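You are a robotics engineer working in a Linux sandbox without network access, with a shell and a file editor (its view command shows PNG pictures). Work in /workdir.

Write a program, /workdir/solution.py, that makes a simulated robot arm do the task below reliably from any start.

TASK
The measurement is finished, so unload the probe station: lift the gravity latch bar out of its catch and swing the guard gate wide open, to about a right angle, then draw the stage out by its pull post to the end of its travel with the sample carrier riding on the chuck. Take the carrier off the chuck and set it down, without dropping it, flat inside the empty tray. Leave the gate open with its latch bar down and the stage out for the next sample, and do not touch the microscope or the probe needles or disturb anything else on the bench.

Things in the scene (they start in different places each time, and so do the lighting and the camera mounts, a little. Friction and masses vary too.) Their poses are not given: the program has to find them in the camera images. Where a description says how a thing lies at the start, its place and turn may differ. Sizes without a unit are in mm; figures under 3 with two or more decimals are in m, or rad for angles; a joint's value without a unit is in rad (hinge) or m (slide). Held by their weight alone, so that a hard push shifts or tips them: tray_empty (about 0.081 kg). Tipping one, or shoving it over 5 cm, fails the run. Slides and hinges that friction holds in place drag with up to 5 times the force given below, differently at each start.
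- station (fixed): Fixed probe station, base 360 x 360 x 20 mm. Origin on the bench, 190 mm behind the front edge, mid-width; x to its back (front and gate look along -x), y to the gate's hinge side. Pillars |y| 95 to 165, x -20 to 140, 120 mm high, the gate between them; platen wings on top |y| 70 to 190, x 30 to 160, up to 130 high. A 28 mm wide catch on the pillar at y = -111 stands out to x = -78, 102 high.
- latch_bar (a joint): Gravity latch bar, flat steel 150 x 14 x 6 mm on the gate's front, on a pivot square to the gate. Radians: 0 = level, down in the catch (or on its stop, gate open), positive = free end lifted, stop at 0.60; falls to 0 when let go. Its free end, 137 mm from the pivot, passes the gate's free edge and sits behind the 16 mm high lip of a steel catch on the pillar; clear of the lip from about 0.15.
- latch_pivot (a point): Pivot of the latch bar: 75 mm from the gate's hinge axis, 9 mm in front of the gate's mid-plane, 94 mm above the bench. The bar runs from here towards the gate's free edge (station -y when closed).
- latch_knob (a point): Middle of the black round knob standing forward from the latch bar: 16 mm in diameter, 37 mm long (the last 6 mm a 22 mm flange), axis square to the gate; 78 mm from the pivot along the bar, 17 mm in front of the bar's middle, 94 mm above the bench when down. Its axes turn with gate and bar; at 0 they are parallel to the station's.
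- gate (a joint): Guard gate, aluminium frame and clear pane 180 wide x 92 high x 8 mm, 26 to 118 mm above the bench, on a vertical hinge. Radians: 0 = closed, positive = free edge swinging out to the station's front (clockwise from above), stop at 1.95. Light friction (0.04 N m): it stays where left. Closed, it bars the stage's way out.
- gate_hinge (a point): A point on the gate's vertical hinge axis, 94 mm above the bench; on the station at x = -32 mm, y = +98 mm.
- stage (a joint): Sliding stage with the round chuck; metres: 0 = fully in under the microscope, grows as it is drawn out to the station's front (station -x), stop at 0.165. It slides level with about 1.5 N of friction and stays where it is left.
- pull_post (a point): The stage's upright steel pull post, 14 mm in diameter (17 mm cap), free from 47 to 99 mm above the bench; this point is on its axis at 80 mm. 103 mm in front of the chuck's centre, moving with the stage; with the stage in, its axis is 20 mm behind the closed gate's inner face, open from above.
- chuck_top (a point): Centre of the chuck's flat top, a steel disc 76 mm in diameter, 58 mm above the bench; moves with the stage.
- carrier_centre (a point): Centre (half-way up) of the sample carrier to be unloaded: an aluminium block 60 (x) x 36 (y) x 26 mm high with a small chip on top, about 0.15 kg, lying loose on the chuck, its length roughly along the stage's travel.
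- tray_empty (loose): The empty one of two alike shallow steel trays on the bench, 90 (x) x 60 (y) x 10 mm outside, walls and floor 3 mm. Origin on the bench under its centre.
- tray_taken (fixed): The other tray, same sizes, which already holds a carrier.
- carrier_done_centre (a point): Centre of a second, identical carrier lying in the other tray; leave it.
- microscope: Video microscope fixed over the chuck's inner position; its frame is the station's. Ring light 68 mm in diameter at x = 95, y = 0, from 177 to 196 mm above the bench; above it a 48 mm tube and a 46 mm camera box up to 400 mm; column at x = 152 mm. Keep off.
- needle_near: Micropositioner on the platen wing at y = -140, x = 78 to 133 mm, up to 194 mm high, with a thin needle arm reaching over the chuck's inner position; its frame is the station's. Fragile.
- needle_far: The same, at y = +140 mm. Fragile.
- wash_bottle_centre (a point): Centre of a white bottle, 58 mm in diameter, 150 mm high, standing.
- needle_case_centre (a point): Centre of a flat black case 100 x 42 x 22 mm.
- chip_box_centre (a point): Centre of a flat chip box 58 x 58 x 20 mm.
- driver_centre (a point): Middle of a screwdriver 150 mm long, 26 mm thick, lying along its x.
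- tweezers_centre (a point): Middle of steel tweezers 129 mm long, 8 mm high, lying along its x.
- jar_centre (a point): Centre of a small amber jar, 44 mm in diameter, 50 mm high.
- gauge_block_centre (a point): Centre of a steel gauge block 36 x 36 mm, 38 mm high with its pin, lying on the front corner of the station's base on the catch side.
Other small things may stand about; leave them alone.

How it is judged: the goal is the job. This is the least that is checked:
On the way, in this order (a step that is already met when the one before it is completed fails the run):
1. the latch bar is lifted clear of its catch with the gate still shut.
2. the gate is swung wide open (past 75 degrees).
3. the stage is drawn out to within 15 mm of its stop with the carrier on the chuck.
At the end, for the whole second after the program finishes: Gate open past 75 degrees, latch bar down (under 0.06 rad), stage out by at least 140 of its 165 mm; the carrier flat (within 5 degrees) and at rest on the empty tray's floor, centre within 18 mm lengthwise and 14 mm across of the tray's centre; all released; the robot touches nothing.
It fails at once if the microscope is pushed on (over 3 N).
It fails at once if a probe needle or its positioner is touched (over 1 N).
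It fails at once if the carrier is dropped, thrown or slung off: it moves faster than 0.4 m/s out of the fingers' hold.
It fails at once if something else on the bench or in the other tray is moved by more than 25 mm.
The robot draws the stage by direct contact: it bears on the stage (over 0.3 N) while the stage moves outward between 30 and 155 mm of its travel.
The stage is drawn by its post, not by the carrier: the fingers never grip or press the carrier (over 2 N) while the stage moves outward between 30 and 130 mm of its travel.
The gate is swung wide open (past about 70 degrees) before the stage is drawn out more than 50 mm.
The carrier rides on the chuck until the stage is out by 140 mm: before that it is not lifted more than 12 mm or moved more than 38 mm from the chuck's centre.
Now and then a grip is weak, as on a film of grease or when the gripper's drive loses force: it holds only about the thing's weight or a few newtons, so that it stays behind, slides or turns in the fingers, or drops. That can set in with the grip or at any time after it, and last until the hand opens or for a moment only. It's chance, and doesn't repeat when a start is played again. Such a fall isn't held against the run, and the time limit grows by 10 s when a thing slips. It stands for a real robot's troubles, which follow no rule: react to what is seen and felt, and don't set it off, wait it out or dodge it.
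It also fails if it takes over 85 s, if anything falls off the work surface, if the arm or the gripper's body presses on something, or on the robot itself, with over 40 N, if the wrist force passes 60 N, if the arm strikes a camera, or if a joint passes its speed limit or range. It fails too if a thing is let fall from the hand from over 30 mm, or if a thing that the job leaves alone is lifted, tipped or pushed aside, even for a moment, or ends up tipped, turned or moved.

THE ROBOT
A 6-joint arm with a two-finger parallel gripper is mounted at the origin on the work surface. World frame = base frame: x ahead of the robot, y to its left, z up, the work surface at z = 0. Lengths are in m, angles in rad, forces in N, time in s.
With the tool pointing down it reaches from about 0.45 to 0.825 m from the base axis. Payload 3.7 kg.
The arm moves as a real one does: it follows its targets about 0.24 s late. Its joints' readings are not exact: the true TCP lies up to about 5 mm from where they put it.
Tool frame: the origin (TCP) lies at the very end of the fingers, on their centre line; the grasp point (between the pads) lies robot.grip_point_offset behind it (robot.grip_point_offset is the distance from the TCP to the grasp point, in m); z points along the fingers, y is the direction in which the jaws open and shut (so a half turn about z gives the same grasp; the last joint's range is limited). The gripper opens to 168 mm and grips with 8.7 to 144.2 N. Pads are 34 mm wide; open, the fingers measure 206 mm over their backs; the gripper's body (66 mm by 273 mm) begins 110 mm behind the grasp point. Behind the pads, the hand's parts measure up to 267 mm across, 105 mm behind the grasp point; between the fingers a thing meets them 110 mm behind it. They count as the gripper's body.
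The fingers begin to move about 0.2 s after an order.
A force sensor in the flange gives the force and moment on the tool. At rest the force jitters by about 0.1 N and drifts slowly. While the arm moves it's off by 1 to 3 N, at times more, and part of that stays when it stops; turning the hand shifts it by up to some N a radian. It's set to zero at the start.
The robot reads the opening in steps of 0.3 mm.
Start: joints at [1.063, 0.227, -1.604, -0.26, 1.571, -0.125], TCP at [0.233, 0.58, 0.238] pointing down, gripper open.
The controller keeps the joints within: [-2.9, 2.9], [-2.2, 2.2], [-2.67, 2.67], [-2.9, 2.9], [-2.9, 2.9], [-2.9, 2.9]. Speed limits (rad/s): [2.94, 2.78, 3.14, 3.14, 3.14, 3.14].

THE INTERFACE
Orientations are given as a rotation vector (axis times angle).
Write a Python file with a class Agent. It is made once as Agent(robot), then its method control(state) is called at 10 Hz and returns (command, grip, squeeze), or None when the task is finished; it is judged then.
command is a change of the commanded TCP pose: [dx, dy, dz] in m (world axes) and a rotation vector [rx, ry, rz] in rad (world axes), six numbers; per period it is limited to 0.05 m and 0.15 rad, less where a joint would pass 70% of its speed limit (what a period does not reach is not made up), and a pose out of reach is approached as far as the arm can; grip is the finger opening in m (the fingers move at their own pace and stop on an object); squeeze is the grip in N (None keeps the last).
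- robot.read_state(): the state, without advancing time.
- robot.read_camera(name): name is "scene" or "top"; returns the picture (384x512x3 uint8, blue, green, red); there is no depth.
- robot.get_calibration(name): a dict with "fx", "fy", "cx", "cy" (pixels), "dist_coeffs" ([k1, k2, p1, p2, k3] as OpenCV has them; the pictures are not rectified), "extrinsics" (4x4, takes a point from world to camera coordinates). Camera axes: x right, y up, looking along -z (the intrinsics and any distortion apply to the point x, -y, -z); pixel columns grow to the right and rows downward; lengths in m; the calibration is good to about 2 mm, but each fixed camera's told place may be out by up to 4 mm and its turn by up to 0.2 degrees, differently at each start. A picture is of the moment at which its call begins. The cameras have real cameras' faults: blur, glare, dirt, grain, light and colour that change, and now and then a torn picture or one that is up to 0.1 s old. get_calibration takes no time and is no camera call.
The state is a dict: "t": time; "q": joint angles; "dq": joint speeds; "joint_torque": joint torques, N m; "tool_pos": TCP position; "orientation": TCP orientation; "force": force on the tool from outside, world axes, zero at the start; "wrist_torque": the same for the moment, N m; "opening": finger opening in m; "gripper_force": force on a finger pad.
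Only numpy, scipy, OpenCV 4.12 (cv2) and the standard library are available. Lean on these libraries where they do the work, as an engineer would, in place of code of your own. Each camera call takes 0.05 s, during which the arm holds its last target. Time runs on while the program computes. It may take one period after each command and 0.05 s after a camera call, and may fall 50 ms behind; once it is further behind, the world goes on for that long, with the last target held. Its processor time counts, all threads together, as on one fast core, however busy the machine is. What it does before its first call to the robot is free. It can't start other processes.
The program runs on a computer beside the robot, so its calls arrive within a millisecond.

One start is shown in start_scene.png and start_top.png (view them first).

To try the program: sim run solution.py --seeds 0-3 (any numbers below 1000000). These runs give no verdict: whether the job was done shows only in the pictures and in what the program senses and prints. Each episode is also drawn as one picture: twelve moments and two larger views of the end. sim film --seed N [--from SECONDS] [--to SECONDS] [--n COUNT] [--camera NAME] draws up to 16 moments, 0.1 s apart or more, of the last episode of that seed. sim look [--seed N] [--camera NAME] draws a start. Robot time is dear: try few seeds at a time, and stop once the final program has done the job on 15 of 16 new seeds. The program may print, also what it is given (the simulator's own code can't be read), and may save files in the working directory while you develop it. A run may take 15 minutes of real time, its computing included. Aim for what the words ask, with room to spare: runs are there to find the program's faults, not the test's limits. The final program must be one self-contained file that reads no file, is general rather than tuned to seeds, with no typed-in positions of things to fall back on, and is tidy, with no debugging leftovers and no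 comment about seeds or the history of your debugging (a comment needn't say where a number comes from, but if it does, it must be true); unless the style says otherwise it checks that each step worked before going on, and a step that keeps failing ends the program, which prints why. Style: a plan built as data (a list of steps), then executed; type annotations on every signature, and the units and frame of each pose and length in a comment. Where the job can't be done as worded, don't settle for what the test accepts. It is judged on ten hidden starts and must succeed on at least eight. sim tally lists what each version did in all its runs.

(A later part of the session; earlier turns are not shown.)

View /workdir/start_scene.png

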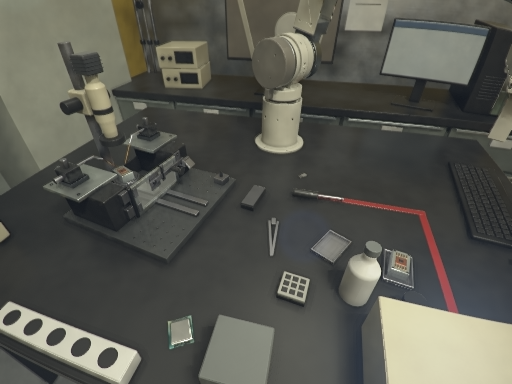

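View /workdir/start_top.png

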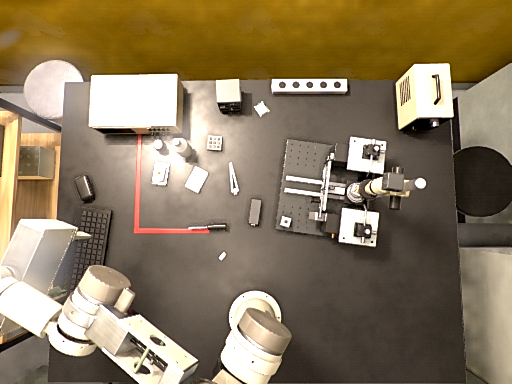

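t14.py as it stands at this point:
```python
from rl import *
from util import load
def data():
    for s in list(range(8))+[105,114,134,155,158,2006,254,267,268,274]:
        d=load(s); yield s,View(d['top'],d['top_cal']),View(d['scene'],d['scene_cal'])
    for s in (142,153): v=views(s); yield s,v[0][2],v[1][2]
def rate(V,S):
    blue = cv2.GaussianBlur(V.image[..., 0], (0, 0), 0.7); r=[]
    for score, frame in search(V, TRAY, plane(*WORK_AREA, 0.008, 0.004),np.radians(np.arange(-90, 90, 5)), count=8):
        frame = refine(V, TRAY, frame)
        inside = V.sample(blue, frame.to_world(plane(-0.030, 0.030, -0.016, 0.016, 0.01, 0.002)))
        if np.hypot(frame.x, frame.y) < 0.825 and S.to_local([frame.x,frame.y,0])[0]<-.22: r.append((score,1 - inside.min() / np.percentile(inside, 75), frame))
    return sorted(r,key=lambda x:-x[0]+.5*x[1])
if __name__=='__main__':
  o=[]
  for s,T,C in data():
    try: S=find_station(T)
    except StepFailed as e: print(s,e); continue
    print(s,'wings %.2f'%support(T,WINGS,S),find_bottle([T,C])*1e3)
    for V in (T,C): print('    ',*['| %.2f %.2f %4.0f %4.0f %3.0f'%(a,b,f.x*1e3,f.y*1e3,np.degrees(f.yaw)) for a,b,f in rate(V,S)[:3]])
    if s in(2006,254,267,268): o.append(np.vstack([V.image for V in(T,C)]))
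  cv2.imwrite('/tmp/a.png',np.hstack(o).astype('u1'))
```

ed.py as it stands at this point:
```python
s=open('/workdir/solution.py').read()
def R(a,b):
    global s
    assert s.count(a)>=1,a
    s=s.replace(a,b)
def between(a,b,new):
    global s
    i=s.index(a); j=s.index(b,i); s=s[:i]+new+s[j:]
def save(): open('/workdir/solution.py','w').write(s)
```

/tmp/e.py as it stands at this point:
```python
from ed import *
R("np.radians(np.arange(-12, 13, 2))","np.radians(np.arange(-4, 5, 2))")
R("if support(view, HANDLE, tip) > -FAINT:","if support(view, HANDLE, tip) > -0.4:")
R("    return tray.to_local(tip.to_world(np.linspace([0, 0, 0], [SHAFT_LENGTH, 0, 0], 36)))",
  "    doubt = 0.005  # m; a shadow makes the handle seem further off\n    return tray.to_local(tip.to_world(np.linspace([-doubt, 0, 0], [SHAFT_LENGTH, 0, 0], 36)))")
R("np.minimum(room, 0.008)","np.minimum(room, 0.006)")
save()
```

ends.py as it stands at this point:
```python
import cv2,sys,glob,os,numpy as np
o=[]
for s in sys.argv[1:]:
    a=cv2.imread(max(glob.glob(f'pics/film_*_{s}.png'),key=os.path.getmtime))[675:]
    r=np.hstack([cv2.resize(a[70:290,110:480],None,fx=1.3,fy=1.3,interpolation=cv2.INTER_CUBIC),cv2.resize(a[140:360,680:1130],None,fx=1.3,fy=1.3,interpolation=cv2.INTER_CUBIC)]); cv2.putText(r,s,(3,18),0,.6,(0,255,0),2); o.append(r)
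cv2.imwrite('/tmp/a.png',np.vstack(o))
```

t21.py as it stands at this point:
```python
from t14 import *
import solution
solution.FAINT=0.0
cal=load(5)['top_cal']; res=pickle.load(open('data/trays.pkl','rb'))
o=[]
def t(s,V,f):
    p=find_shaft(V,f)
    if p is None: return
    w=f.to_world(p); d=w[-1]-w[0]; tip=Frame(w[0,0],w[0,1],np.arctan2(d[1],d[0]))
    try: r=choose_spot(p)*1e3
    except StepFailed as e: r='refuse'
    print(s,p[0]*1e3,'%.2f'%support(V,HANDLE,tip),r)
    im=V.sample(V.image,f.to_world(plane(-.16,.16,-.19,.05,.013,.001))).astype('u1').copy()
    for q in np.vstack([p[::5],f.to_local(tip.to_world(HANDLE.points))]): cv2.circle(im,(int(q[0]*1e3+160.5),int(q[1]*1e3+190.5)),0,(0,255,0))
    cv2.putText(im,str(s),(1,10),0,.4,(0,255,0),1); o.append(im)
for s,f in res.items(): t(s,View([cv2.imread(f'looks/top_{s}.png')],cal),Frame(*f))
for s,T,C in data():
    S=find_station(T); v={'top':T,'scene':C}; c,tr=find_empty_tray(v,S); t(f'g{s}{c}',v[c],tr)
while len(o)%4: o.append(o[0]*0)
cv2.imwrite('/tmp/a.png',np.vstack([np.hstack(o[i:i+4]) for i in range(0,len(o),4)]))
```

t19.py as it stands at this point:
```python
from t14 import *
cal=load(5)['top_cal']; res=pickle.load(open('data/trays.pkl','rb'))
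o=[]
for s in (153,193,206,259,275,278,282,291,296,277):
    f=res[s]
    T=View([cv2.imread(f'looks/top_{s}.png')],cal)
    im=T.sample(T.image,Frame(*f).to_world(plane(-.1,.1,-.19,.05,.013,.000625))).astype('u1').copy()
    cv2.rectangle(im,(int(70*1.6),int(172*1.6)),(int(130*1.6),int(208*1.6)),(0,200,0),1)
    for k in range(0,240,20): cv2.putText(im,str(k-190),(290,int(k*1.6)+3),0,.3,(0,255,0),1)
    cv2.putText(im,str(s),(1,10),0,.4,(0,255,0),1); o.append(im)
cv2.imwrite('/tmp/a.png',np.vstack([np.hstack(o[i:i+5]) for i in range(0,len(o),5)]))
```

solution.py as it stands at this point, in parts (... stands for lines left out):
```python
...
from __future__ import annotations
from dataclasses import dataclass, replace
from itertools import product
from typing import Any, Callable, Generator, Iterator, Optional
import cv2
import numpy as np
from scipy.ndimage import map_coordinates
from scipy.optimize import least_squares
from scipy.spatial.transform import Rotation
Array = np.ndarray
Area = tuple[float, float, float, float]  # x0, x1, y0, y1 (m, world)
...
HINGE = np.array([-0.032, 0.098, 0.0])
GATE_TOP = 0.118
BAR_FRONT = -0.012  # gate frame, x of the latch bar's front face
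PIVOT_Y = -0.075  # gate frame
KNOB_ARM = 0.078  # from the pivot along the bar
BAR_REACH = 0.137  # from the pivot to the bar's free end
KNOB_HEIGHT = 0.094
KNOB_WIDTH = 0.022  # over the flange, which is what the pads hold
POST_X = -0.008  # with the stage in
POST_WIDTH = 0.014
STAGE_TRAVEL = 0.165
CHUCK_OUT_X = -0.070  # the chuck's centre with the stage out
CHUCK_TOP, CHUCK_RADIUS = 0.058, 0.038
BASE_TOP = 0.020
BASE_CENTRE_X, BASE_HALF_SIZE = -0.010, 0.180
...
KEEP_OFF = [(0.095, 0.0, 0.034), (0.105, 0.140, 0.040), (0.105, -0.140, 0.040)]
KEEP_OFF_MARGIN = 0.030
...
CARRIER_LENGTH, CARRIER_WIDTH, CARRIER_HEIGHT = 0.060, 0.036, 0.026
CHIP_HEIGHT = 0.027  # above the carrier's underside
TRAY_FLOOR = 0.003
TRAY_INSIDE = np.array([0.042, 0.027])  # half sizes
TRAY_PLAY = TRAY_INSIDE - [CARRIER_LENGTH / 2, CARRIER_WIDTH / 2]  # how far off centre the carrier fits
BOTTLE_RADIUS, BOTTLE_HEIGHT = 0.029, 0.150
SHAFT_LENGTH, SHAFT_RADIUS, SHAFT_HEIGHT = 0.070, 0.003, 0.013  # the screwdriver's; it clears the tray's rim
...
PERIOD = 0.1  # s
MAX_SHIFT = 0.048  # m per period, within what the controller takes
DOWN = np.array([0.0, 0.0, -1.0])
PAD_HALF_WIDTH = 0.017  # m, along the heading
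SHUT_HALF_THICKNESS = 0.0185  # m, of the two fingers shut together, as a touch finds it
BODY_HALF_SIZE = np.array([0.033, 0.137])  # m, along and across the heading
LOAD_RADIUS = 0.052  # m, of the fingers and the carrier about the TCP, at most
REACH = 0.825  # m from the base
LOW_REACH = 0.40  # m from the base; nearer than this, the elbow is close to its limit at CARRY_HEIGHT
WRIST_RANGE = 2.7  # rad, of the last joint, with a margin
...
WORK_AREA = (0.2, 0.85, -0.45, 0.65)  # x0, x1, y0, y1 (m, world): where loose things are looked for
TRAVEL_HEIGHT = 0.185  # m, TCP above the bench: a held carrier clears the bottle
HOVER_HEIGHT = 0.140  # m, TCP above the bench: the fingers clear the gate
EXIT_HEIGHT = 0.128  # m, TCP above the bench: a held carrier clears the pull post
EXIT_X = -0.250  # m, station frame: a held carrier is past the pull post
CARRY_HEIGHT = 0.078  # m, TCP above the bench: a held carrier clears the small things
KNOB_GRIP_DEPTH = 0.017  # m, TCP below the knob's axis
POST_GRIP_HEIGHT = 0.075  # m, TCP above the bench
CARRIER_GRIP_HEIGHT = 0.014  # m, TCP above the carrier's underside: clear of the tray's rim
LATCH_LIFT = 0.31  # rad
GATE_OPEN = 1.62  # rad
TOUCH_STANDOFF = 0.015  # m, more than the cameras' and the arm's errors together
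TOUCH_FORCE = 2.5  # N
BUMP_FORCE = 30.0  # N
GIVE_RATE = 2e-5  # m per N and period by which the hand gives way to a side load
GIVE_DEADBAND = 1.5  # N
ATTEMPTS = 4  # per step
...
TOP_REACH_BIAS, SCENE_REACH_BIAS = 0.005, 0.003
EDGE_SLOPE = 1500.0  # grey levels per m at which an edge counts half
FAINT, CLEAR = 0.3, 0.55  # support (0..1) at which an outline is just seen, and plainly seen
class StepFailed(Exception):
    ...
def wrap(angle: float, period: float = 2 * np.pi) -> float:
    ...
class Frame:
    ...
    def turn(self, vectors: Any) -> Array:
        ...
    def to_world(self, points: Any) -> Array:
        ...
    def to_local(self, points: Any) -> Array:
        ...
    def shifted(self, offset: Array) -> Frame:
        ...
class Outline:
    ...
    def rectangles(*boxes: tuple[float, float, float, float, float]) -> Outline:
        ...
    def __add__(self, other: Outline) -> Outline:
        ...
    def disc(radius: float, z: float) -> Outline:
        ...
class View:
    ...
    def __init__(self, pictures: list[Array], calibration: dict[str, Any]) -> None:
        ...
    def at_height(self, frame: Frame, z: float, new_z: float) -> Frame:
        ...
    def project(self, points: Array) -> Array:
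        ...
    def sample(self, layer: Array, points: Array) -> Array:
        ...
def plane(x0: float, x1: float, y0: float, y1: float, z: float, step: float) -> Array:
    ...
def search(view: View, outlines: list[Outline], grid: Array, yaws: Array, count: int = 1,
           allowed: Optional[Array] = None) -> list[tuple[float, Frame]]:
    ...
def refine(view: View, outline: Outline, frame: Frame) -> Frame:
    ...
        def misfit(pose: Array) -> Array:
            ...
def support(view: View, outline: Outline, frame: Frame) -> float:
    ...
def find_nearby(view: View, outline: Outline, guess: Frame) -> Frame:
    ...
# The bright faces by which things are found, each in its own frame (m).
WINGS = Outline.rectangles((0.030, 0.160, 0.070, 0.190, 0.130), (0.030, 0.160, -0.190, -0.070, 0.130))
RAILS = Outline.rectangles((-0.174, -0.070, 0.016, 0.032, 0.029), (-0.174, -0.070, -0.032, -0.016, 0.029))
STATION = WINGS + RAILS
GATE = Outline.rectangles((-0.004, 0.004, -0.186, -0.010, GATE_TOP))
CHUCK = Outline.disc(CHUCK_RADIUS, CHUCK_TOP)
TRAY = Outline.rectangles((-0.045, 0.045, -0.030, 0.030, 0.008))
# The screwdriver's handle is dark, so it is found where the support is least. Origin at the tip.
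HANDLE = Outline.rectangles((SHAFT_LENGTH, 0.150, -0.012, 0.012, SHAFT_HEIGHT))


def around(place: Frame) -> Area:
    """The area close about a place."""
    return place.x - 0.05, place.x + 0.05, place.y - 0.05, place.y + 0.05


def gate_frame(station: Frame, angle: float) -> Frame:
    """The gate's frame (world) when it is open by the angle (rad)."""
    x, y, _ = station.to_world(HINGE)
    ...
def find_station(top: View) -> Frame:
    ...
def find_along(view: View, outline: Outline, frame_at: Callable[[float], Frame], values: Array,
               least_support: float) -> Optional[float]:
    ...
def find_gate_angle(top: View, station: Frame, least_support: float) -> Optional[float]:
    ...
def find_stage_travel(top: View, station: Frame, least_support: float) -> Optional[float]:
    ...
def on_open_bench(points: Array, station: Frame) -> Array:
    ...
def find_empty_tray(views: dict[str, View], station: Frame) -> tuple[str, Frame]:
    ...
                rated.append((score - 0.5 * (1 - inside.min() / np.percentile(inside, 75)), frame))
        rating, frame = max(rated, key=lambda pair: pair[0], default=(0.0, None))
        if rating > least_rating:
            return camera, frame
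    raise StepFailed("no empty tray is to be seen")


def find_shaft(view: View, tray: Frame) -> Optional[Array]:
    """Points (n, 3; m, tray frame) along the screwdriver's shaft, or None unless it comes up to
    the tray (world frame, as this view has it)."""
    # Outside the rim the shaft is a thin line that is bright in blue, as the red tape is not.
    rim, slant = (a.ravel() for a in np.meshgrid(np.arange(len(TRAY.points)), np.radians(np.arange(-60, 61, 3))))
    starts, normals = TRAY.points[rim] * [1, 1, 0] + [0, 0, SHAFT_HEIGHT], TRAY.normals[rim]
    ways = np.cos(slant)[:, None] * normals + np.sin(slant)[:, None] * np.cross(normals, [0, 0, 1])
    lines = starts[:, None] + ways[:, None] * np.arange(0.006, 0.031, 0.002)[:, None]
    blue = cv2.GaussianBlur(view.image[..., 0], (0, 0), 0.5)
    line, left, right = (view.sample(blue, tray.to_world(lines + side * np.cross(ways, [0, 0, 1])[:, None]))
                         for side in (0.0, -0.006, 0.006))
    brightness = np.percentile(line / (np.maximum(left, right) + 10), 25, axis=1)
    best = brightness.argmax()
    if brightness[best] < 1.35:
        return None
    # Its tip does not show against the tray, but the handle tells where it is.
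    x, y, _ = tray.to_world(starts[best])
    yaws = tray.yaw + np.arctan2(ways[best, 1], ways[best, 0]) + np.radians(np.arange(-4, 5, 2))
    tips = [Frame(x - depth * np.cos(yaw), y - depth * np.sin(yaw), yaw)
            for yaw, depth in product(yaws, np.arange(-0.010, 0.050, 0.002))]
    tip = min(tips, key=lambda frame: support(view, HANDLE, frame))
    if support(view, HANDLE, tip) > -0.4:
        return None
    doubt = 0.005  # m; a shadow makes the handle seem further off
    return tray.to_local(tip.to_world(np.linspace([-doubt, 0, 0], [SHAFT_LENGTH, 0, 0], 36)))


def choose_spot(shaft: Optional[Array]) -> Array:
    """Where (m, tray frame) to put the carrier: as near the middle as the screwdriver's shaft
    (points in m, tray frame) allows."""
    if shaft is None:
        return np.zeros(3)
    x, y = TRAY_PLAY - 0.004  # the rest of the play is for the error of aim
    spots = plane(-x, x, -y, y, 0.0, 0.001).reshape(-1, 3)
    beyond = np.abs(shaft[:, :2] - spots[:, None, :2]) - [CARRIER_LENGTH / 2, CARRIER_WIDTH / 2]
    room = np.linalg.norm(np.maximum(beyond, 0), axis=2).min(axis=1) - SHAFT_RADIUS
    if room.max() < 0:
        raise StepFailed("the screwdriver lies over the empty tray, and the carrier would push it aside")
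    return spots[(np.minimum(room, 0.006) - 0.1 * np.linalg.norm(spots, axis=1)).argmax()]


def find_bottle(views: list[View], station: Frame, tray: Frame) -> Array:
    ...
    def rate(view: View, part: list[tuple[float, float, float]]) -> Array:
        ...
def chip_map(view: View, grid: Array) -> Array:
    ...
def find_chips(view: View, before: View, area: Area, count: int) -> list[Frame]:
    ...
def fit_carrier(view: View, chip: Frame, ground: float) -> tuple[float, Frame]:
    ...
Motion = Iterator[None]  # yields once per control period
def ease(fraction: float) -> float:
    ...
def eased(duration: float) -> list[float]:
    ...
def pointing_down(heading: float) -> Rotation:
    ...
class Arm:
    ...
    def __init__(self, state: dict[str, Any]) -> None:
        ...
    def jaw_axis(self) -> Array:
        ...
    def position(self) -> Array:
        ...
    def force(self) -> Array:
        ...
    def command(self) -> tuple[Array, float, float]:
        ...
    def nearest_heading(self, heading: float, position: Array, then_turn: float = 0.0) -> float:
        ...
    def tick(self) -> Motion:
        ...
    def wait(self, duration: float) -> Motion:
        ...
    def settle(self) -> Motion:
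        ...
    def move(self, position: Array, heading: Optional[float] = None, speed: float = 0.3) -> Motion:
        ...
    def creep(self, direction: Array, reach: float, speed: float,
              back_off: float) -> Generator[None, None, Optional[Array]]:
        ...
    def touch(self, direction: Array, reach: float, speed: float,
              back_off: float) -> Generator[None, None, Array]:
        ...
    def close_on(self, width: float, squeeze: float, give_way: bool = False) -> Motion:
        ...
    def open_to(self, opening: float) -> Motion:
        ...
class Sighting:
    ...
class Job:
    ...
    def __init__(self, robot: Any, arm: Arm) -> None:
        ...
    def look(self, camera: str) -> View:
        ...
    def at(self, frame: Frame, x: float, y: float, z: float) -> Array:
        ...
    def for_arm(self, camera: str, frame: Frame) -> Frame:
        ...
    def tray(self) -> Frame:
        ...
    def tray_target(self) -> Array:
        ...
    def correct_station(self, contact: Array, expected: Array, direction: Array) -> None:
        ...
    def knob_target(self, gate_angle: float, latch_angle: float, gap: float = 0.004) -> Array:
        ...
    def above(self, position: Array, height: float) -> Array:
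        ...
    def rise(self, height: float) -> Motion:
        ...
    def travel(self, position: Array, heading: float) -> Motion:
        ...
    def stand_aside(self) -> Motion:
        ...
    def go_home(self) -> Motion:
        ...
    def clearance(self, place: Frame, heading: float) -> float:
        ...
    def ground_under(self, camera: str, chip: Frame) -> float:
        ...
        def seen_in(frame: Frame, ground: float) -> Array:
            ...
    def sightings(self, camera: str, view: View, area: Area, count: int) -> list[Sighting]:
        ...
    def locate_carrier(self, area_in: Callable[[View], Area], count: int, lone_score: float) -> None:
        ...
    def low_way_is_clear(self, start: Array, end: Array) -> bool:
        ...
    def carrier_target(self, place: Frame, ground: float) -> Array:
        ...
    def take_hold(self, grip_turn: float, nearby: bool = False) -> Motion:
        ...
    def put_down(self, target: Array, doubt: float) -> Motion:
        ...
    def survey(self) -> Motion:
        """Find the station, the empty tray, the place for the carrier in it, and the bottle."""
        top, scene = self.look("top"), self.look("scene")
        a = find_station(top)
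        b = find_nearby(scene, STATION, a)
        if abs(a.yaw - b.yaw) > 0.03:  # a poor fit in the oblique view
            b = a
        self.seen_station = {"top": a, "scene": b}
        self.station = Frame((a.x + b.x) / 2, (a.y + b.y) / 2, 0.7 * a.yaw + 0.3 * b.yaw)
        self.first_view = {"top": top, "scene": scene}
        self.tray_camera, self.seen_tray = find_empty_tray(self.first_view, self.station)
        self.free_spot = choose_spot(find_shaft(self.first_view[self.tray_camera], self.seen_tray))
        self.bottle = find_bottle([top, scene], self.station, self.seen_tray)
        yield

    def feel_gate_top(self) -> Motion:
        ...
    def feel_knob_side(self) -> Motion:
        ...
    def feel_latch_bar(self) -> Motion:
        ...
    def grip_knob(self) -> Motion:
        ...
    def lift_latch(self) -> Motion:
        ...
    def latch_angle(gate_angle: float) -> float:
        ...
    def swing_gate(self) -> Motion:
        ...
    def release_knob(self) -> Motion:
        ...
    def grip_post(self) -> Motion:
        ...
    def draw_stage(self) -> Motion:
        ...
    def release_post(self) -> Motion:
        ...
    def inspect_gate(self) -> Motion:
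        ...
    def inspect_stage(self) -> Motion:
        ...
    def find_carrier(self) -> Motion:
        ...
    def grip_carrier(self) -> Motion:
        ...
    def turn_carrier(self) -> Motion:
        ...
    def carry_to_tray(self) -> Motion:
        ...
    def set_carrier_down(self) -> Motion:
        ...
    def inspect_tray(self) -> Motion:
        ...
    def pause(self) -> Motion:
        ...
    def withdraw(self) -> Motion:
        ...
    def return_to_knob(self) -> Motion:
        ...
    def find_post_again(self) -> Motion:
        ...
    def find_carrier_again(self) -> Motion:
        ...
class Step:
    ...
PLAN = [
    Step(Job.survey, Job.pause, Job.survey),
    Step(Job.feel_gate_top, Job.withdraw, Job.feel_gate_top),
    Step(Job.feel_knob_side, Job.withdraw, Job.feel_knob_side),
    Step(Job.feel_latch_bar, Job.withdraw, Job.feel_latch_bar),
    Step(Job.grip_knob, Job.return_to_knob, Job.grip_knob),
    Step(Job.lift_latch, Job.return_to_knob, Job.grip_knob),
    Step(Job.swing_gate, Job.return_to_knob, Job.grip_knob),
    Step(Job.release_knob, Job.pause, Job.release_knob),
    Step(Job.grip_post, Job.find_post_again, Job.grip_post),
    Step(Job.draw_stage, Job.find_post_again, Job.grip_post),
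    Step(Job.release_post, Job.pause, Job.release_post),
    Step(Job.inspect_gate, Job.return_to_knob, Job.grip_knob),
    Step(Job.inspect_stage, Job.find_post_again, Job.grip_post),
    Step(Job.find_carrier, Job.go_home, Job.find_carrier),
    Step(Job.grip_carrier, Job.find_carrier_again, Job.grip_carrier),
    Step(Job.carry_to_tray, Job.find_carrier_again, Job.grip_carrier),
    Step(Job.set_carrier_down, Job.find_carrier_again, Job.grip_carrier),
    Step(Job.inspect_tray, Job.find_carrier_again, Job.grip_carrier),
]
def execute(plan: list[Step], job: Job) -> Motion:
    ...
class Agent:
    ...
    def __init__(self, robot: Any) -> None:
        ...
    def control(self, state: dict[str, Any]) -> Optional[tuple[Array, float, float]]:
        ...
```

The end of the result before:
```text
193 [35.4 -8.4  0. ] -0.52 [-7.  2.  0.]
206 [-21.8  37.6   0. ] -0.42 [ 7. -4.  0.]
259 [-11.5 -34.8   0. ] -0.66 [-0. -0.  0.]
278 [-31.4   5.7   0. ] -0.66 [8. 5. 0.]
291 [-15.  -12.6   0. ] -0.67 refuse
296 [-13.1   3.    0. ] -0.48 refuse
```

```bash
cd /workdir && sed -i 's/if support(view, HANDLE, tip) > -0.4:/if support(view, HANDLE, tip) > -FAINT:/' solution.py && sed -i 's/^solution.FAINT=0.0/solution.FAINT=-1/' t21.py && python3 t21.py
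```

```text
193 [35.4 -8.4  0. ] -0.52 [-7.  2.  0.]
206 [-21.8  37.6   0. ] -0.42 [ 7. -4.  0.]
220 [49.9 20.2  0. ] -0.22 [-0. -0.  0.]
259 [-11.5 -34.8   0. ] -0.66 [-0. -0.  0.]
275 [-13.1  23.    0. ] -0.45 refuse
278 [-31.4   5.7   0. ] -0.66 [8. 5. 0.]
282 [-0.9 12.7  0. ] -0.18 refuse
291 [-15.  -12.6   0. ] -0.67 refuse
296 [-13.1   3.    0. ] -0.48 refuse
g6top [-13.6  24.5   0. ] -0.21 refuse
g7top [53.5 13.3  0. ] -0.23 [-3.  1.  0.]
```

```bash
cd /workdir && for s in 193 206 259 275 278 282 291 296; do p=$(sim look --seed $s --camera scene | grep -o '/workdir/[^ ]*png'); cp $p looks/scene_$s.png; done; cat > t19.py <<'EOF'
from t14 import *
d=load(5); res=pickle.load(open('data/trays.pkl','rb'))
o=[]
for s in (153,193,206,259,275,278,282,291,296,153):
    T=View([cv2.imread(f'looks/top_{s}.png')],d['top_cal']); C=View([cv2.imread(f'looks/scene_{s}.png')],d['scene_cal'])
    f=Frame(*res[s])
    im=C.sample(C.image,f.to_world(plane(-.1,.1,-.17,.07,.013,.000625)))
    im=np.clip(im*1.4,0,255).astype('u1').copy()
    cv2.putText(im,str(s),(1,10),0,.4,(0,255,0),1); o.append(im)
cv2.imwrite('/tmp/a.png',np.vstack([np.hstack(o[i:i+5]) for i in range(0,len(o),5)]))
EOF
python3 t19.py
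```

View /tmp/a.png

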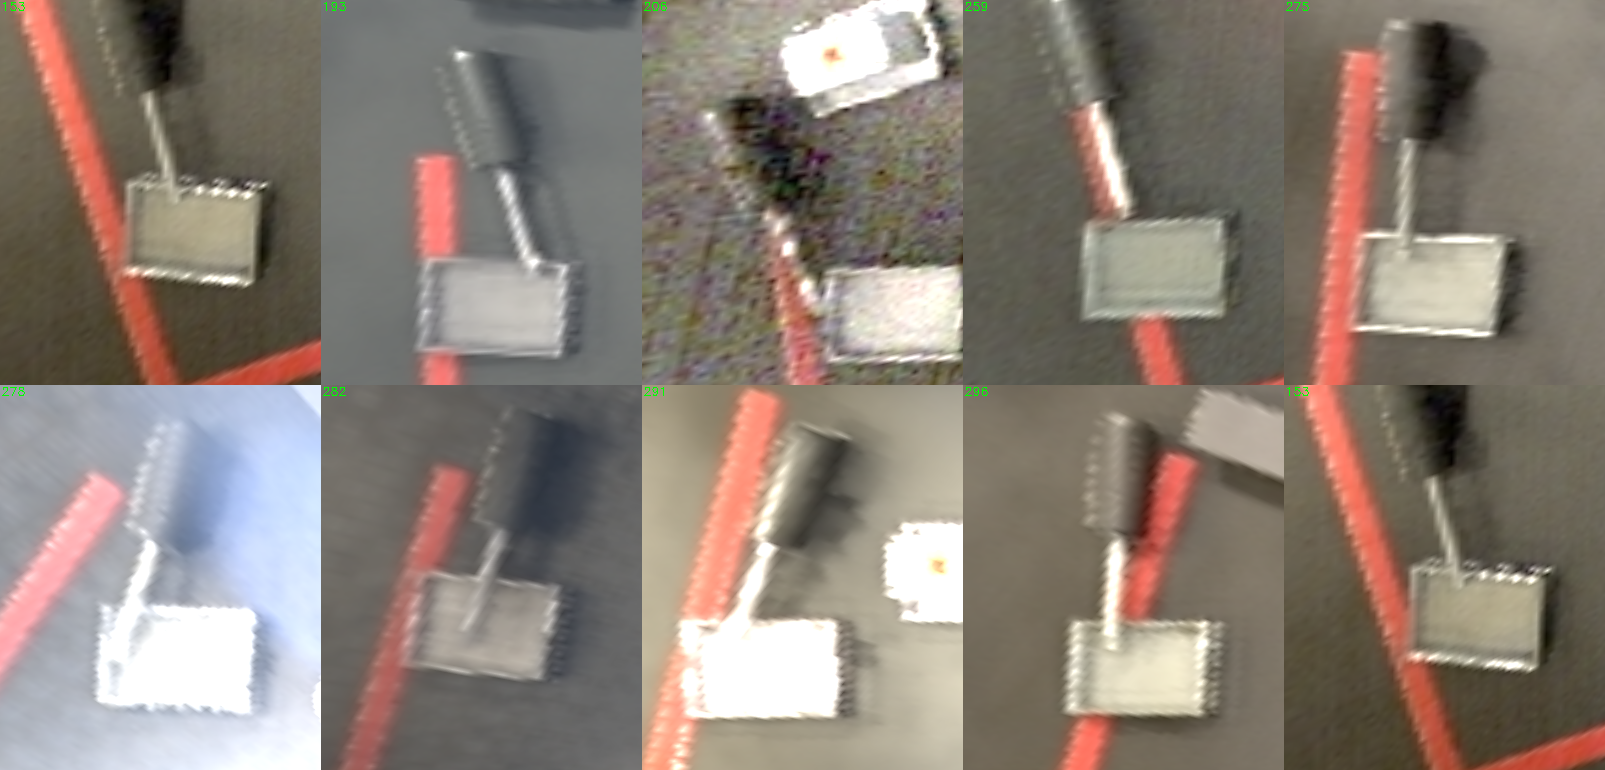

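```bash
cd /workdir && cat > /tmp/e.py <<'EOF'
from ed import *
between("# The screwdriver's handle is dark","\n\ndef around(","")
between("def find_shaft(","def choose_spot(",'''def find_shaft(scene: View, tray: Frame) -> Optional[Array]:
    """Points (n, 3; m, tray frame) along the screwdriver's shaft, or None unless it comes up to
    the tray (world frame, as the scene camera has it)."""
    # Outside the rim the shaft is a thin line that is bright in blue, as the red tape is not.
    rim, slant = (a.ravel() for a in np.meshgrid(np.arange(len(TRAY.points)), np.radians(np.arange(-60, 61, 3))))
    starts, normals = TRAY.points[rim] * [1, 1, 0] + [0, 0, SHAFT_HEIGHT], TRAY.normals[rim]
    ways = np.cos(slant)[:, None] * normals + np.sin(slant)[:, None] * np.cross(normals, [0, 0, 1])
    lengths = np.arange(0.008, SHAFT_LENGTH + 0.010, 0.002)
    lines = starts[:, None] + ways[:, None] * lengths[:, None]
    blue = cv2.GaussianBlur(scene.image[..., 0], (0, 0), 0.5)
    line, left, right = (scene.sample(blue, tray.to_world(lines + side * np.cross(ways, [0, 0, 1])[:, None]))
                         for side in (0.0, -0.008, 0.008))
    ridge = line - np.maximum(left, right)  # grey levels
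    level = np.percentile(ridge[:, lengths < 0.027], 25, axis=1)
    # The tip does not show against the tray, but the line's other end, at the handle, tells where it is.
    runs = np.cumsum(ridge - 0.5 * level.max(), axis=1)
    best, end = np.unravel_index(runs.argmax(), runs.shape)
    if level[best] < 25:
        return None
    return starts[best] + np.outer(lengths[end] - np.linspace(SHAFT_LENGTH, 0, 36), ways[best])


''')
R("choose_spot(find_shaft(self.first_view[self.tray_camera], self.seen_tray))","choose_spot(find_shaft(scene, find_nearby(scene, TRAY, self.seen_tray)))")
save()
EOF
PYTHONPATH=. python3 /tmp/e.py; sed -n '/^TRAY = /,+4p' solution.py; cat > t21.py <<'EOF'
from t14 import *
import solution,re,glob
src=open('solution.py').read().replace("    if level[best] < 25:","    L.append((level[best],level.max()))\n    if level[best] < 12:"); exec(src[src.index('def find_shaft'):src.index('def choose_spot')]); L=[]
d=load(5); res=pickle.load(open('data/trays.pkl','rb'))
o=[]
def t(s,V,f):
    p=find_shaft(V,f)
    if p is None: return
    try: r=choose_spot(p)*1e3
    except StepFailed as e: r='refuse'
    print(s,np.array(L[-1]),p[0]*1e3,r)
    im=V.sample(V.image,f.to_world(plane(-.12,.12,-.12,.12,.013,.001))).astype('u1').copy()
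    for q in np.vstack([p[::5],TRAY.points[::2]]): cv2.circle(im,(int(q[0]*1e3+120.5),int(q[1]*1e3+120.5)),1,(0,255,0))
    cv2.putText(im,str(s),(1,10),0,.4,(0,255,0),1); o.append(im)
for n in sorted(glob.glob('looks/scene_*.png')):
    s=int(re.findall(r'\d+',n)[0]); C=View([cv2.imread(n)],d['scene_cal']); f=Frame(*res[s])
    g=plane(f.x-.15,f.x+.15,f.y-.15,f.y+.15,.008,.004)
    f=search(C,[TRAY],g,f.yaw+np.radians(np.arange(-6,7,2)),1,np.hypot(g[...,0]-f.x,g[...,1]-f.y)<.06)[0][1]
    t(s,C,find_nearby(C,TRAY,f))
def more():
    yield from data()
    for s in (110,170,228,239,243,297):
        d=load(s); yield s,View(d['top'],d['top_cal']),View(d['scene'],d['scene_cal'])
    v=views(282); yield 282,v[0][2],v[1][2]
for s,T,C in more():
    S=find_station(T); v={'top':T,'scene':C}; c,tr=find_empty_tray(v,S); t(f'g{s}',C,find_nearby(C,TRAY,tr))
while len(o)%6: o.append(o[0]*0)
cv2.imwrite('/tmp/a.png',np.vstack([np.hstack(o[i:i+6]) for i in range(0,len(o),6)]))
EOF
python3 t21.py
```

View /tmp/a.png

```text
TRAY = Outline.rectangles((-0.045, 0.045, -0.030, 0.030, 0.008))


def around(place: Frame) -> Area:
    """The area close about a place."""
112 [43.6 43.6] [-14.2   0.4  13. ] refuse
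135 [30.5 30.5] [ 7.1 29.1 13. ] [-0. -0.  0.]
136 [34.9 34.9] [19.1 40.2 13. ] [-0. -0.  0.]
148 [38.7 49.2] [ 28.6 -17.   13. ] [-8.  5.  0.]
153 [25.3 40.2] [ -1.1 -22.7  13. ] [-0.  5.  0.]
193 [56.5 59.3] [ 31.3 -18.6  13. ] [-7.  3.  0.]
206 [12.5 17.8] [-36.   -5.8  13. ] [ 3. -0.  0.]
259 [49.9 49.9] [ -9.7 -37.6  13. ] [-0. -0.  0.]
275 [43.2 44.8] [ -9.7 -22.   13. ] [-0.  5.  0.]
278 [63.7 64.2] [-33.9  -1.5  13. ] [8. 5. 0.]
282 [40.8 40.8] [ 1.   9.5 13. ] refuse
291 [81.3 87.6] [-18.3 -11.7  13. ] refuse
296 [91.7 91.7] [-11.3  -8.   13. ] refuse
g5 [23.9 29.1] [-29.6   3.9  13. ] refuse
g6 [35.4 40. ] [-39.1   3.8  13. ] [-0. -0.  0.]
g7 [71.5 71.5] [31.9 -7.5 13. ] [-8.  5.  0.]
g153 [28.5 43.8] [ -5.8 -26.3  13. ] [-0.  1.  0.]
g282 [41.9 41.9] [-0.  11.8 13. ] refuse
```

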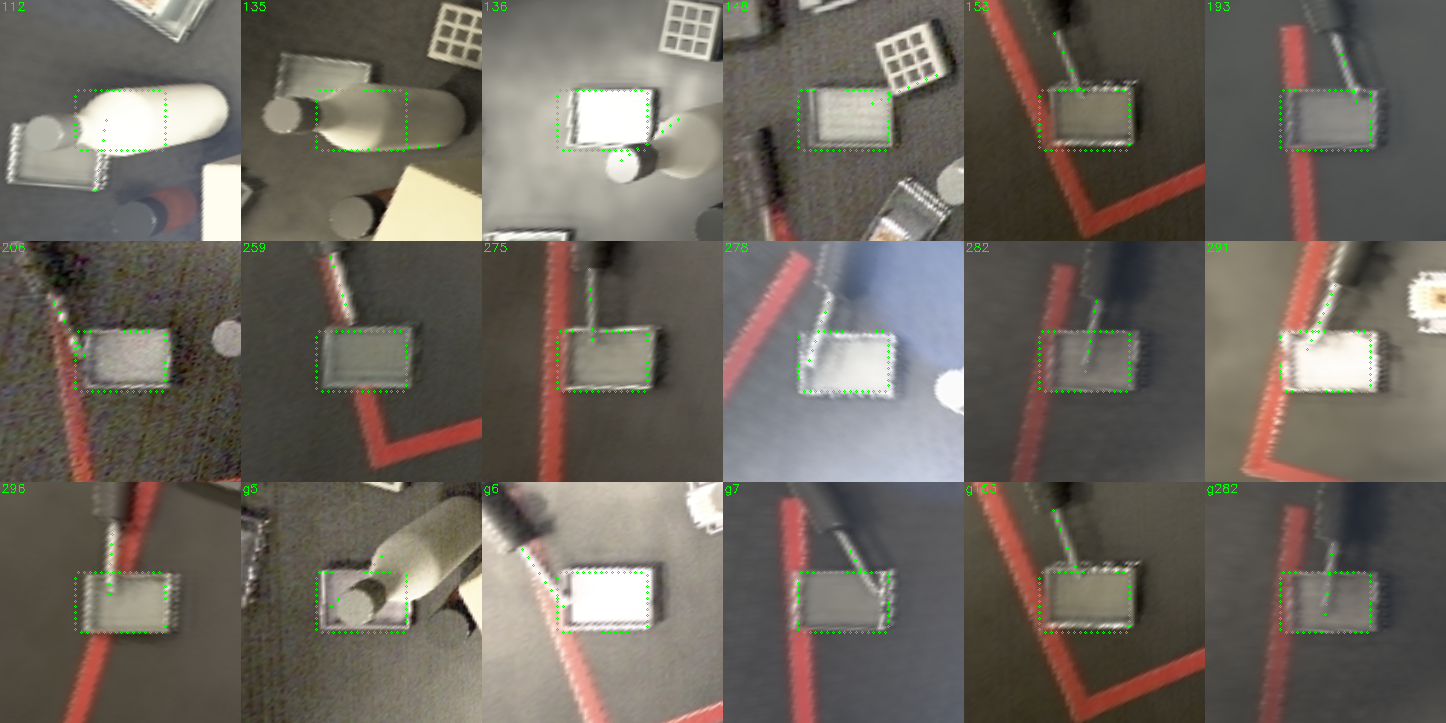

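```bash
cd /workdir && cat > /tmp/e.py <<'EOF'
from ed import *
between("def find_shaft(","def choose_spot(",'''def ridge(view: View, tray: Frame, starts: Array, ways: Array, lengths: Array) -> Array:
    """How many times brighter than its sides each of some lines is, at lengths (m) from their starts
    (n, 3; m) along unit ways (n, 3), both in the tray's frame. In blue, where red tape is dark."""
    points = starts[:, None] + ways[:, None] * lengths[:, None]
    blue = cv2.GaussianBlur(view.image[..., 0], (0, 0), 0.5)
    line, left, right = (view.sample(blue, tray.to_world(points + side * np.cross(ways, [0, 0, 1])[:, None]))
                         for side in (0.0, -0.007, 0.007))
    return (line + 10) / (np.maximum(left, right) + 10)


def find_shaft(top: View, scene: View, tray: Frame) -> Optional[Array]:
    """Points (n, 3; m, tray frame) along the screwdriver's shaft, or None unless both cameras
    show it as a thin bright line that comes up to the tray (world frame)."""
    rim, slant = (a.ravel() for a in np.meshgrid(np.arange(len(TRAY.points)), np.radians(np.arange(-60, 61, 3))))
    starts, normals = TRAY.points[rim] * [1, 1, 0] + [0, 0, SHAFT_HEIGHT], TRAY.normals[rim]
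    ways = np.cos(slant)[:, None] * normals + np.sin(slant)[:, None] * np.cross(normals, [0, 0, 1])
    lengths = np.arange(0.008, SHAFT_LENGTH + 0.010, 0.002)
    near = lengths < 0.029
    from_above = np.percentile(ridge(top, tray, starts, ways, lengths[near]), 25, axis=1)
    start, way = starts[from_above.argmax()], ways[from_above.argmax()]
    # The tip does not show against the tray, but the scene camera shows where the handle begins.
    alike = (np.linalg.norm(starts - start, axis=1) < 0.010) & (ways @ way > np.cos(0.2))
    profiles = ridge(scene, find_nearby(scene, TRAY, tray), starts[alike], ways[alike], lengths)
    from_aside = np.percentile(profiles[:, near], 25, axis=1).max()
    if from_above.max() < 1.4 or from_aside < 1.25:
        return None
    outside = lengths[np.cumsum(profiles - (1 + from_aside) / 2, axis=1).max(axis=0).argmax()]
    return start + np.outer(outside - np.linspace(SHAFT_LENGTH, 0, 36), way)


''')
R("find_shaft(scene, find_nearby(scene, TRAY, self.seen_tray))","find_shaft(top, scene, self.seen_tray)")
save()
EOF
PYTHONPATH=. python3 /tmp/e.py; awk 'length>120' solution.py;  p=$(sim look --seed 220 --camera scene | grep -o '/workdir/[^ ]*png'); cp $p looks/scene_220.png; cat > t21.py <<'EOF'
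from t14 import *
import solution,re,glob,os
src=open('solution.py').read().replace("    if from_above.max() < 1.4","    L.append((from_above.max(),from_aside))\n    if from_above.max() < 1.4").replace("find_nearby(scene, TRAY, tray), starts","FS, starts"); exec(src[src.index('def find_shaft'):src.index('def choose_spot')]); L=[]
d=load(5); res=pickle.load(open('data/trays.pkl','rb'))
def t(s,T,C,f):
    p=find_shaft(T,C,f)
    if p is None:
        if L[-1][0]>1.2: print(s,'%.2f %.2f'%L[-1],'none')
        return
    try: r=choose_spot(p)*1e3
    except StepFailed as e: r='refuse'
    print(s,'%.2f %.2f'%L[-1],p[0]*1e3,r)
for s,f0 in res.items():
    f=f0=Frame(*f0); C=T=View([cv2.imread(f'looks/top_{s}.png')],d['top_cal']); FS=f; n=f'looks/scene_{s}.png'
    if os.path.exists(n):
        C=View([cv2.imread(n)],d['scene_cal'])
        g=plane(f.x-.15,f.x+.15,f.y-.15,f.y+.15,.008,.004)
        FS=find_nearby(C,TRAY,search(C,[TRAY],g,f.yaw+np.radians(np.arange(-6,7,2)),1,np.hypot(g[...,0]-f.x,g[...,1]-f.y)<.06)[0][1])
    t(s,T,C,f0)
def more():
    yield from data()
    for s in (110,170,228,239,243,297):
        d=load(s); yield s,View(d['top'],d['top_cal']),View(d['scene'],d['scene_cal'])
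    v=views(282); yield 282,v[0][2],v[1][2]
for s,T,C in more():
    S=find_station(T); v={'top':T,'scene':C}; c,tr=find_empty_tray(v,S); FS=find_nearby(C,TRAY,tr); t(f'g{s}',T,C,tr)
EOF
python3 t21.py
```

```text
100 1.22 0.99 none
123 1.21 1.00 none
153 1.38 1.54 none
160 1.21 1.21 none
193 1.82 1.56 [ 31.9 -16.7  13. ] [-7.  3.  0.]
202 1.21 1.21 none
206 1.61 1.22 none
212 1.29 1.29 none
217 1.45 1.45 [52.5 24.3 13. ] [-0. -0.  0.]
220 2.14 0.99 none
221 1.31 1.31 none
246 1.28 1.28 none
259 2.21 1.53 [-11.7 -35.8  13. ] [-0. -0.  0.]
263 1.24 1.24 none
273 1.25 1.25 none
275 2.70 1.50 [-12.6 -22.   13. ] [-0.  5.  0.]
278 2.27 1.37 [-29.5  -1.   13. ] [8. 5. 0.]
282 2.21 1.43 [ 2.3  9.9 13. ] refuse
291 2.45 1.52 [-15.4 -11.7  13. ] refuse
296 2.30 1.80 [-13.1  -8.   13. ] refuse
298 1.20 1.20 none
g6 2.02 1.18 none
g7 3.75 1.61 [42.5 -9.2 13. ] [-2.  2.  0.]
g153 1.30 1.46 none
g282 2.18 1.43 [-7.3 11.1 13. ] refuse
```

```bash
cd /workdir && sim run solution.py --seeds 275; sim tally | tail -1; sim run solution.py --seeds 278; sim tally | tail -1
```

```text
seed 275: ran (53.58 s, 0.92 s of it while the program computed)
  peaks (forces smoothed over 0.04 s; joint_speed as a share of its limit): {'wrist_N': 14.86, 'joint_speed': 0.39}
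  printed:
    The carrier is off the tray's centre by 0.4 mm along, 4.2 mm across.
    Done: gate open, stage out, carrier in the tray.
seed 275 drawn, picture: /workdir/pics/film_63_275.png
1 run
version 19, solution.py as it stands: 1 runs, on seeds 275; peak wrist force 15 N, highest fall 0 mm, largest shift of a thing to be left alone 0 mm
seed 278: ran (53.54 s, 0.99 s of it while the program computed)
  peaks (forces smoothed over 0.04 s; joint_speed as a share of its limit): {'wrist_N': 24.57, 'joint_speed': 0.5}
  printed:
    The carrier is off the tray's centre by 8.7 mm along, 5.8 mm across.
    Done: gate open, stage out, carrier in the tray.
seed 278 drawn, picture: /workdir/pics/film_64_278.png
1 run
version 19, solution.py as it stands: 2 runs, on seeds 275,278; peak wrist force 25 N, highest fall 0 mm, largest shift of a thing to be left alone 0 mm
```

```bash
cd /workdir && python3 - <<'EOF'
import ast,re,collections
src=open('solution.py').read(); t=ast.parse(src)
for n in ast.walk(t):
    if isinstance(n,ast.FunctionDef):
        if n.returns is None or any(a.annotation is None and a.arg!='self' for a in n.args.args): print('untyped',n.name)
names={n.name for n in ast.walk(t) if isinstance(n,(ast.FunctionDef,ast.ClassDef))}|{n.id for n in ast.walk(t) if isinstance(n,ast.Name) and n.id.isupper()}|{a.name for n in ast.walk(t) if isinstance(n,(ast.Import,ast.ImportFrom)) for a in n.names}
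print([n for n in names if len(re.findall(r'\b'+n+r'\b',src))<2])
print(re.findall(r'.*(?:seed|debug|TODO|open\().*',src,re.I))
EOF
sim run solution.py --seeds 3000-3003; sim tally | tail -1; python3 ends.py 3000 3001 3002 3003
```

View /tmp/a.png

```text
['Agent', 'annotations', '__add__', 'numpy']
[]
seed 3000: ran (57.52 s, 1.07 s of it while the program computed)
  peaks (forces smoothed over 0.04 s; joint_speed as a share of its limit): {'wrist_N': 12.46, 'joint_speed': 0.41}
  printed:
    The carrier is off the tray's centre by -0.2 mm along, 2.1 mm across.
    Done: gate open, stage out, carrier in the tray.
seed 3001: ran (65.17 s, 1.02 s of it while the program computed)
  peaks (forces smoothed over 0.04 s; joint_speed as a share of its limit): {'wrist_N': 16.95, 'joint_speed': 0.42}
  printed:
    42.0 s: carry_to_tray failed: it slipped out of the fingers
    The carrier is off the tray's centre by -0.9 mm along, -2.3 mm across.
    Done: gate open, stage out, carrier in the tray.
seed 3002: ran (54.93 s, 0.97 s of it while the program computed)
  peaks (forces smoothed over 0.04 s; joint_speed as a share of its limit): {'wrist_N': 16.37, 'joint_speed': 0.47}
  printed:
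    The carrier is off the tray's centre by -1.1 mm along, 0.1 mm across.
    Done: gate open, stage out, carrier in the tray.
seed 3003: ran (55.12 s, 0.97 s of it while the program computed)
  peaks (forces smoothed over 0.04 s; joint_speed as a share of its limit): {'wrist_N': 16.6, 'joint_speed': 0.47}
  printed:
    The carrier is off the tray's centre by -0.6 mm along, -0.1 mm across.
    Done: gate open, stage out, carrier in the tray.
seed 3000 drawn, picture: /workdir/pics/film_68_3000.png
seed 3001 drawn, picture: /workdir/pics/film_68_3001.png
seed 3002 drawn, picture: /workdir/pics/film_68_3002.png
seed 3003 drawn, picture: /workdir/pics/film_68_3003.png
4 run
version 19, solution.py as it stands: 6 runs, on seeds 275,278,3000-3003; peak wrist force 25 N, highest fall 0 mm, largest shift of a thing to be left alone 0 mm
```

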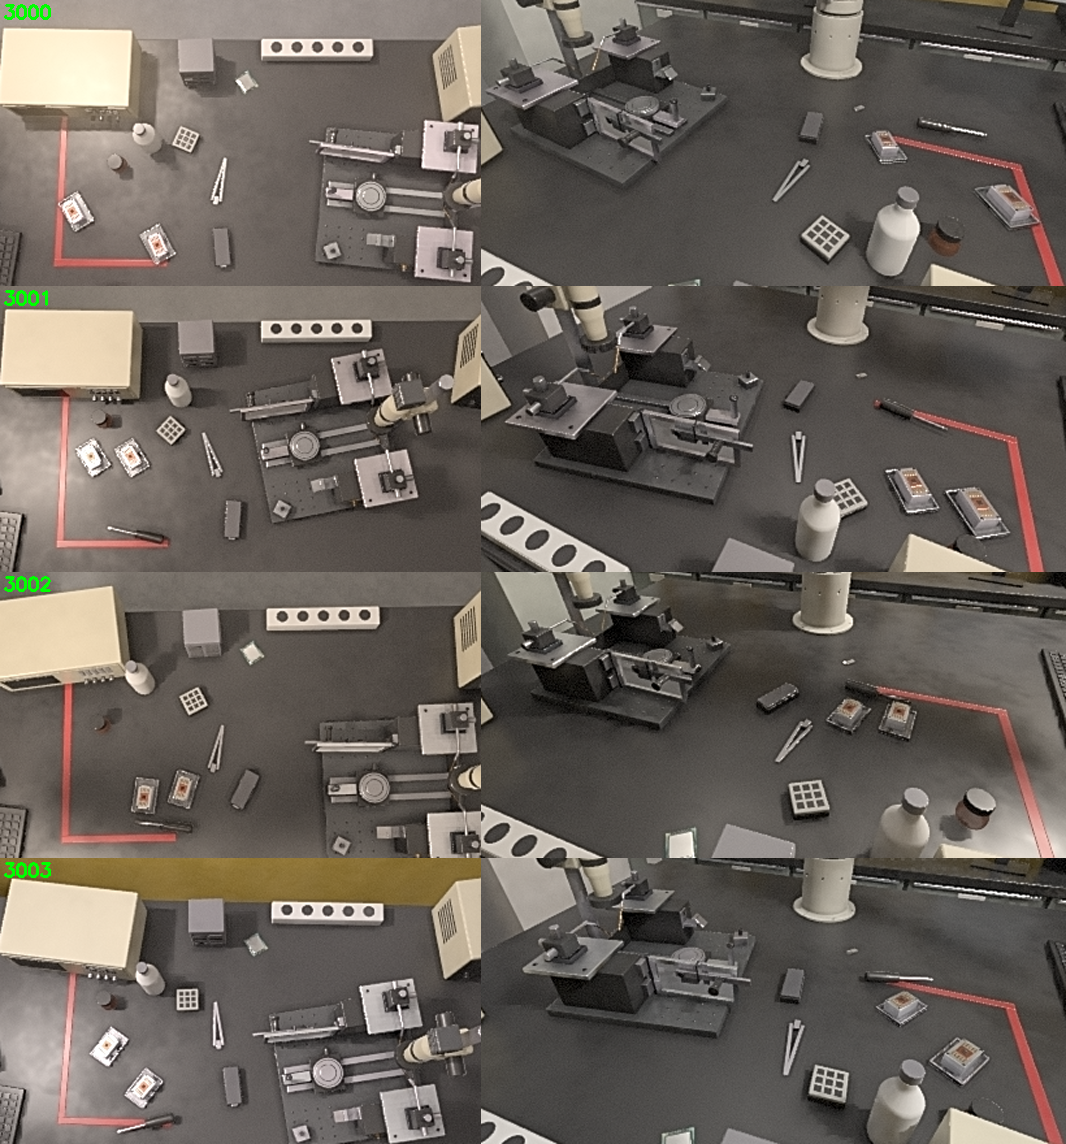

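```bash
cd /workdir && sim run solution.py --seeds 3004-3007 | grep -v drawn; sim tally | tail -1; python3 ends.py 3004 3005 3006 3007
```

View /tmp/a.png

```text
seed 3004: ran (55.5 s, 0.95 s of it while the program computed)
  peaks (forces smoothed over 0.04 s; joint_speed as a share of its limit): {'wrist_N': 19.64, 'joint_speed': 0.47}
  printed:
    The carrier is off the tray's centre by 0.9 mm along, 6.8 mm across.
    Done: gate open, stage out, carrier in the tray.
seed 3005: ran (54.63 s, 1.18 s of it while the program computed)
  peaks (forces smoothed over 0.04 s; joint_speed as a share of its limit): {'wrist_N': 23.31, 'joint_speed': 0.46}
  printed:
    The carrier is off the tray's centre by 3.9 mm along, -1.6 mm across.
    Done: gate open, stage out, carrier in the tray.
seed 3006: ran (55.03 s, 0.98 s of it while the program computed)
  peaks (forces smoothed over 0.04 s; joint_speed as a share of its limit): {'wrist_N': 16.93, 'joint_speed': 0.38}
  printed:
    The carrier is off the tray's centre by -0.2 mm along, 0.3 mm across.
    Done: gate open, stage out, carrier in the tray.
seed 3007: ran (57.3 s, 1.55 s of it while the program computed)
  peaks (forces smoothed over 0.04 s; joint_speed as a share of its limit): {'wrist_N': 17.06, 'joint_speed': 0.41}
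  printed:
    0.0 s: survey failed: the station is not to be seen
    The gate is not plainly seen; the hand held its knob until it was open.
    The carrier is off the tray's centre by 0.8 mm along, 1.6 mm across.
    Done: gate open, stage out, carrier in the tray.
4 run
version 19, solution.py as it stands: 10 runs, on seeds 275,278,3000-3007; peak wrist force 25 N, highest fall 2 mm, largest shift of a thing to be left alone 110 mm
```

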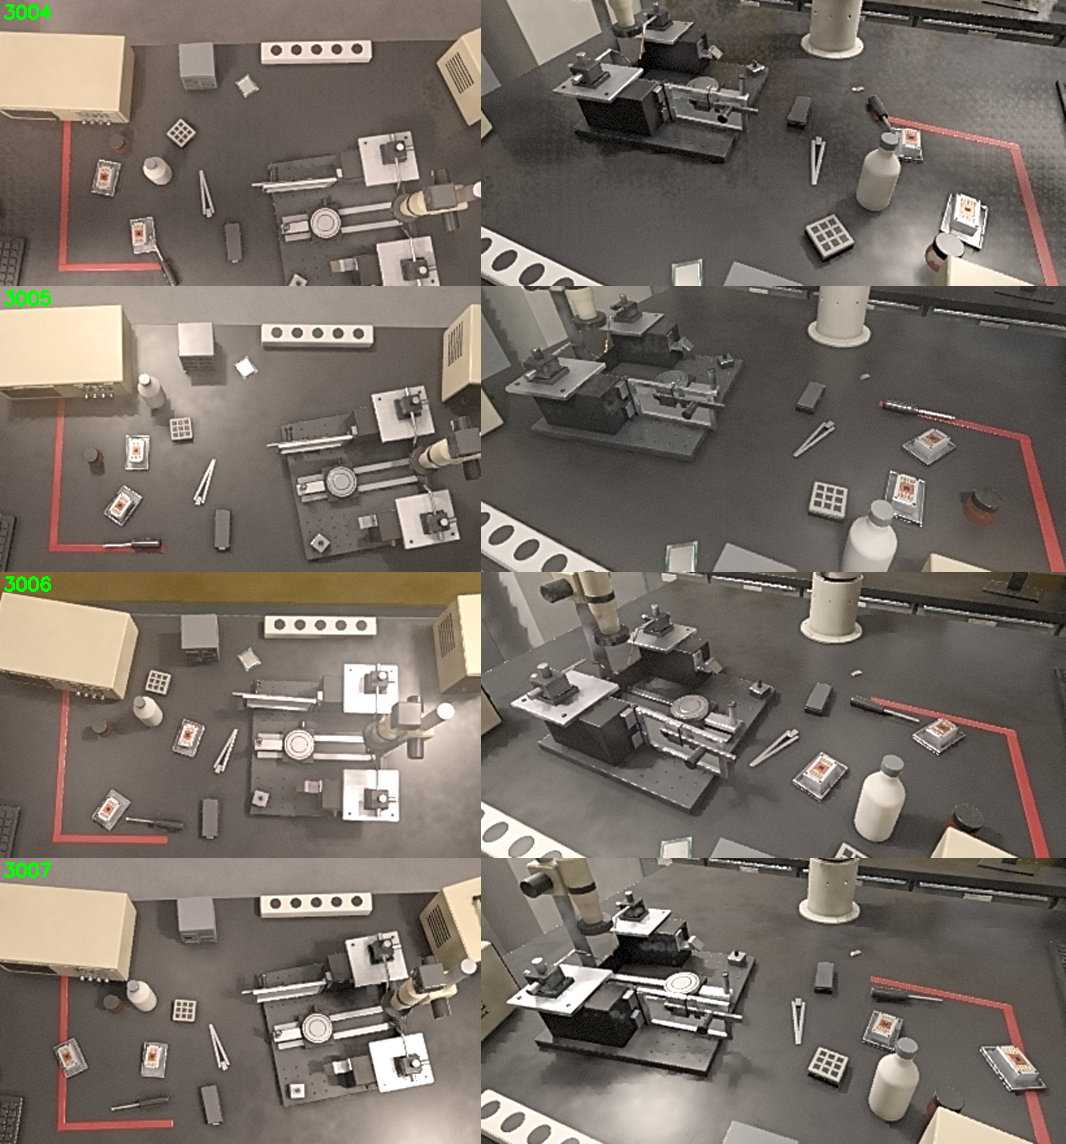

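```bash
cd /workdir && ls *.py *.sh; cat grab.py 2>/dev/null; cat util.py | head -20
```

```text
dev.py
dev.sh
devtail.py
ed.py
ends.py
exp1.py
fin.py
grab.py
inj.py
mont.py
old.py
part_vision.py
rl.py
solution.py
t1.py
t10.py
t11.py
t12.py
t13.py
t14.py
t15.py
t16.py
t17.py
t18.py
t19.py
t2.py
t20.py
t21.py
t3.py
t4.py
t5.py
t6.py
t7.py
t8.py
t9.py
util.py
x1.py
x2.py
x3.py
x4.py
import numpy as np, cv2, pickle, os, glob
class Agent:
    def __init__(s, robot):
        s.r=robot
    def control(s, st):
        r=s.r
        d={'state':st,'gpo':r.grip_point_offset}
        for c in ('scene','top'):
            d[c]=[r.read_camera(c) for i in range(4)]
            d[c+'_cal']=r.get_calibration(c)
        n=len(glob.glob('/workdir/data/g*.pkl'))
        fn='/workdir/data/g%d.pkl'%(os.getpid()*1000+n)
        pickle.dump(d,open(fn,'wb'))
        print(fn, st, d['gpo'], d['scene_cal'], d['top_cal'], [a for a in dir(r) if not a.startswith('_')])
        return None
import pickle,cv2,numpy as np
def load(s): return pickle.load(open(f'/workdir/data/s{s}.pkl','rb'))
def proj(cal,P):
    E=cal['extrinsics'];p=P@E[:3,:3].T+E[:3,3]
    x=p[...,0]/-p[...,2];y=p[...,1]/p[...,2]
    k1,k2,p1,p2,k3=cal['dist_coeffs'];r=x*x+y*y;f=1+r*(k1+r*(k2+r*k3))
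    return np.stack([cal['fx']*(x*f+2*p1*x*y+p2*(r+2*x*x))+cal['cx'],cal['fy']*(y*f+p1*(r+2*y*y)+2*p2*x*y)+cal['cy']],-1)
def rect(img,cal,z,x0,x1,y0,y1,res):
    X,Y=np.meshgrid(np.arange(x1,x0,-res),np.arange(y1,y0,-res),indexing='ij')
    uv=proj(cal,np.stack([X,Y,X*0+z],-1)).astype('f4')
    return cv2.remap(img,uv[...,0],uv[...,1],cv2.INTER_CUBIC)
def avg(d,c): return np.mean(d[c],0).astype('u1')
```

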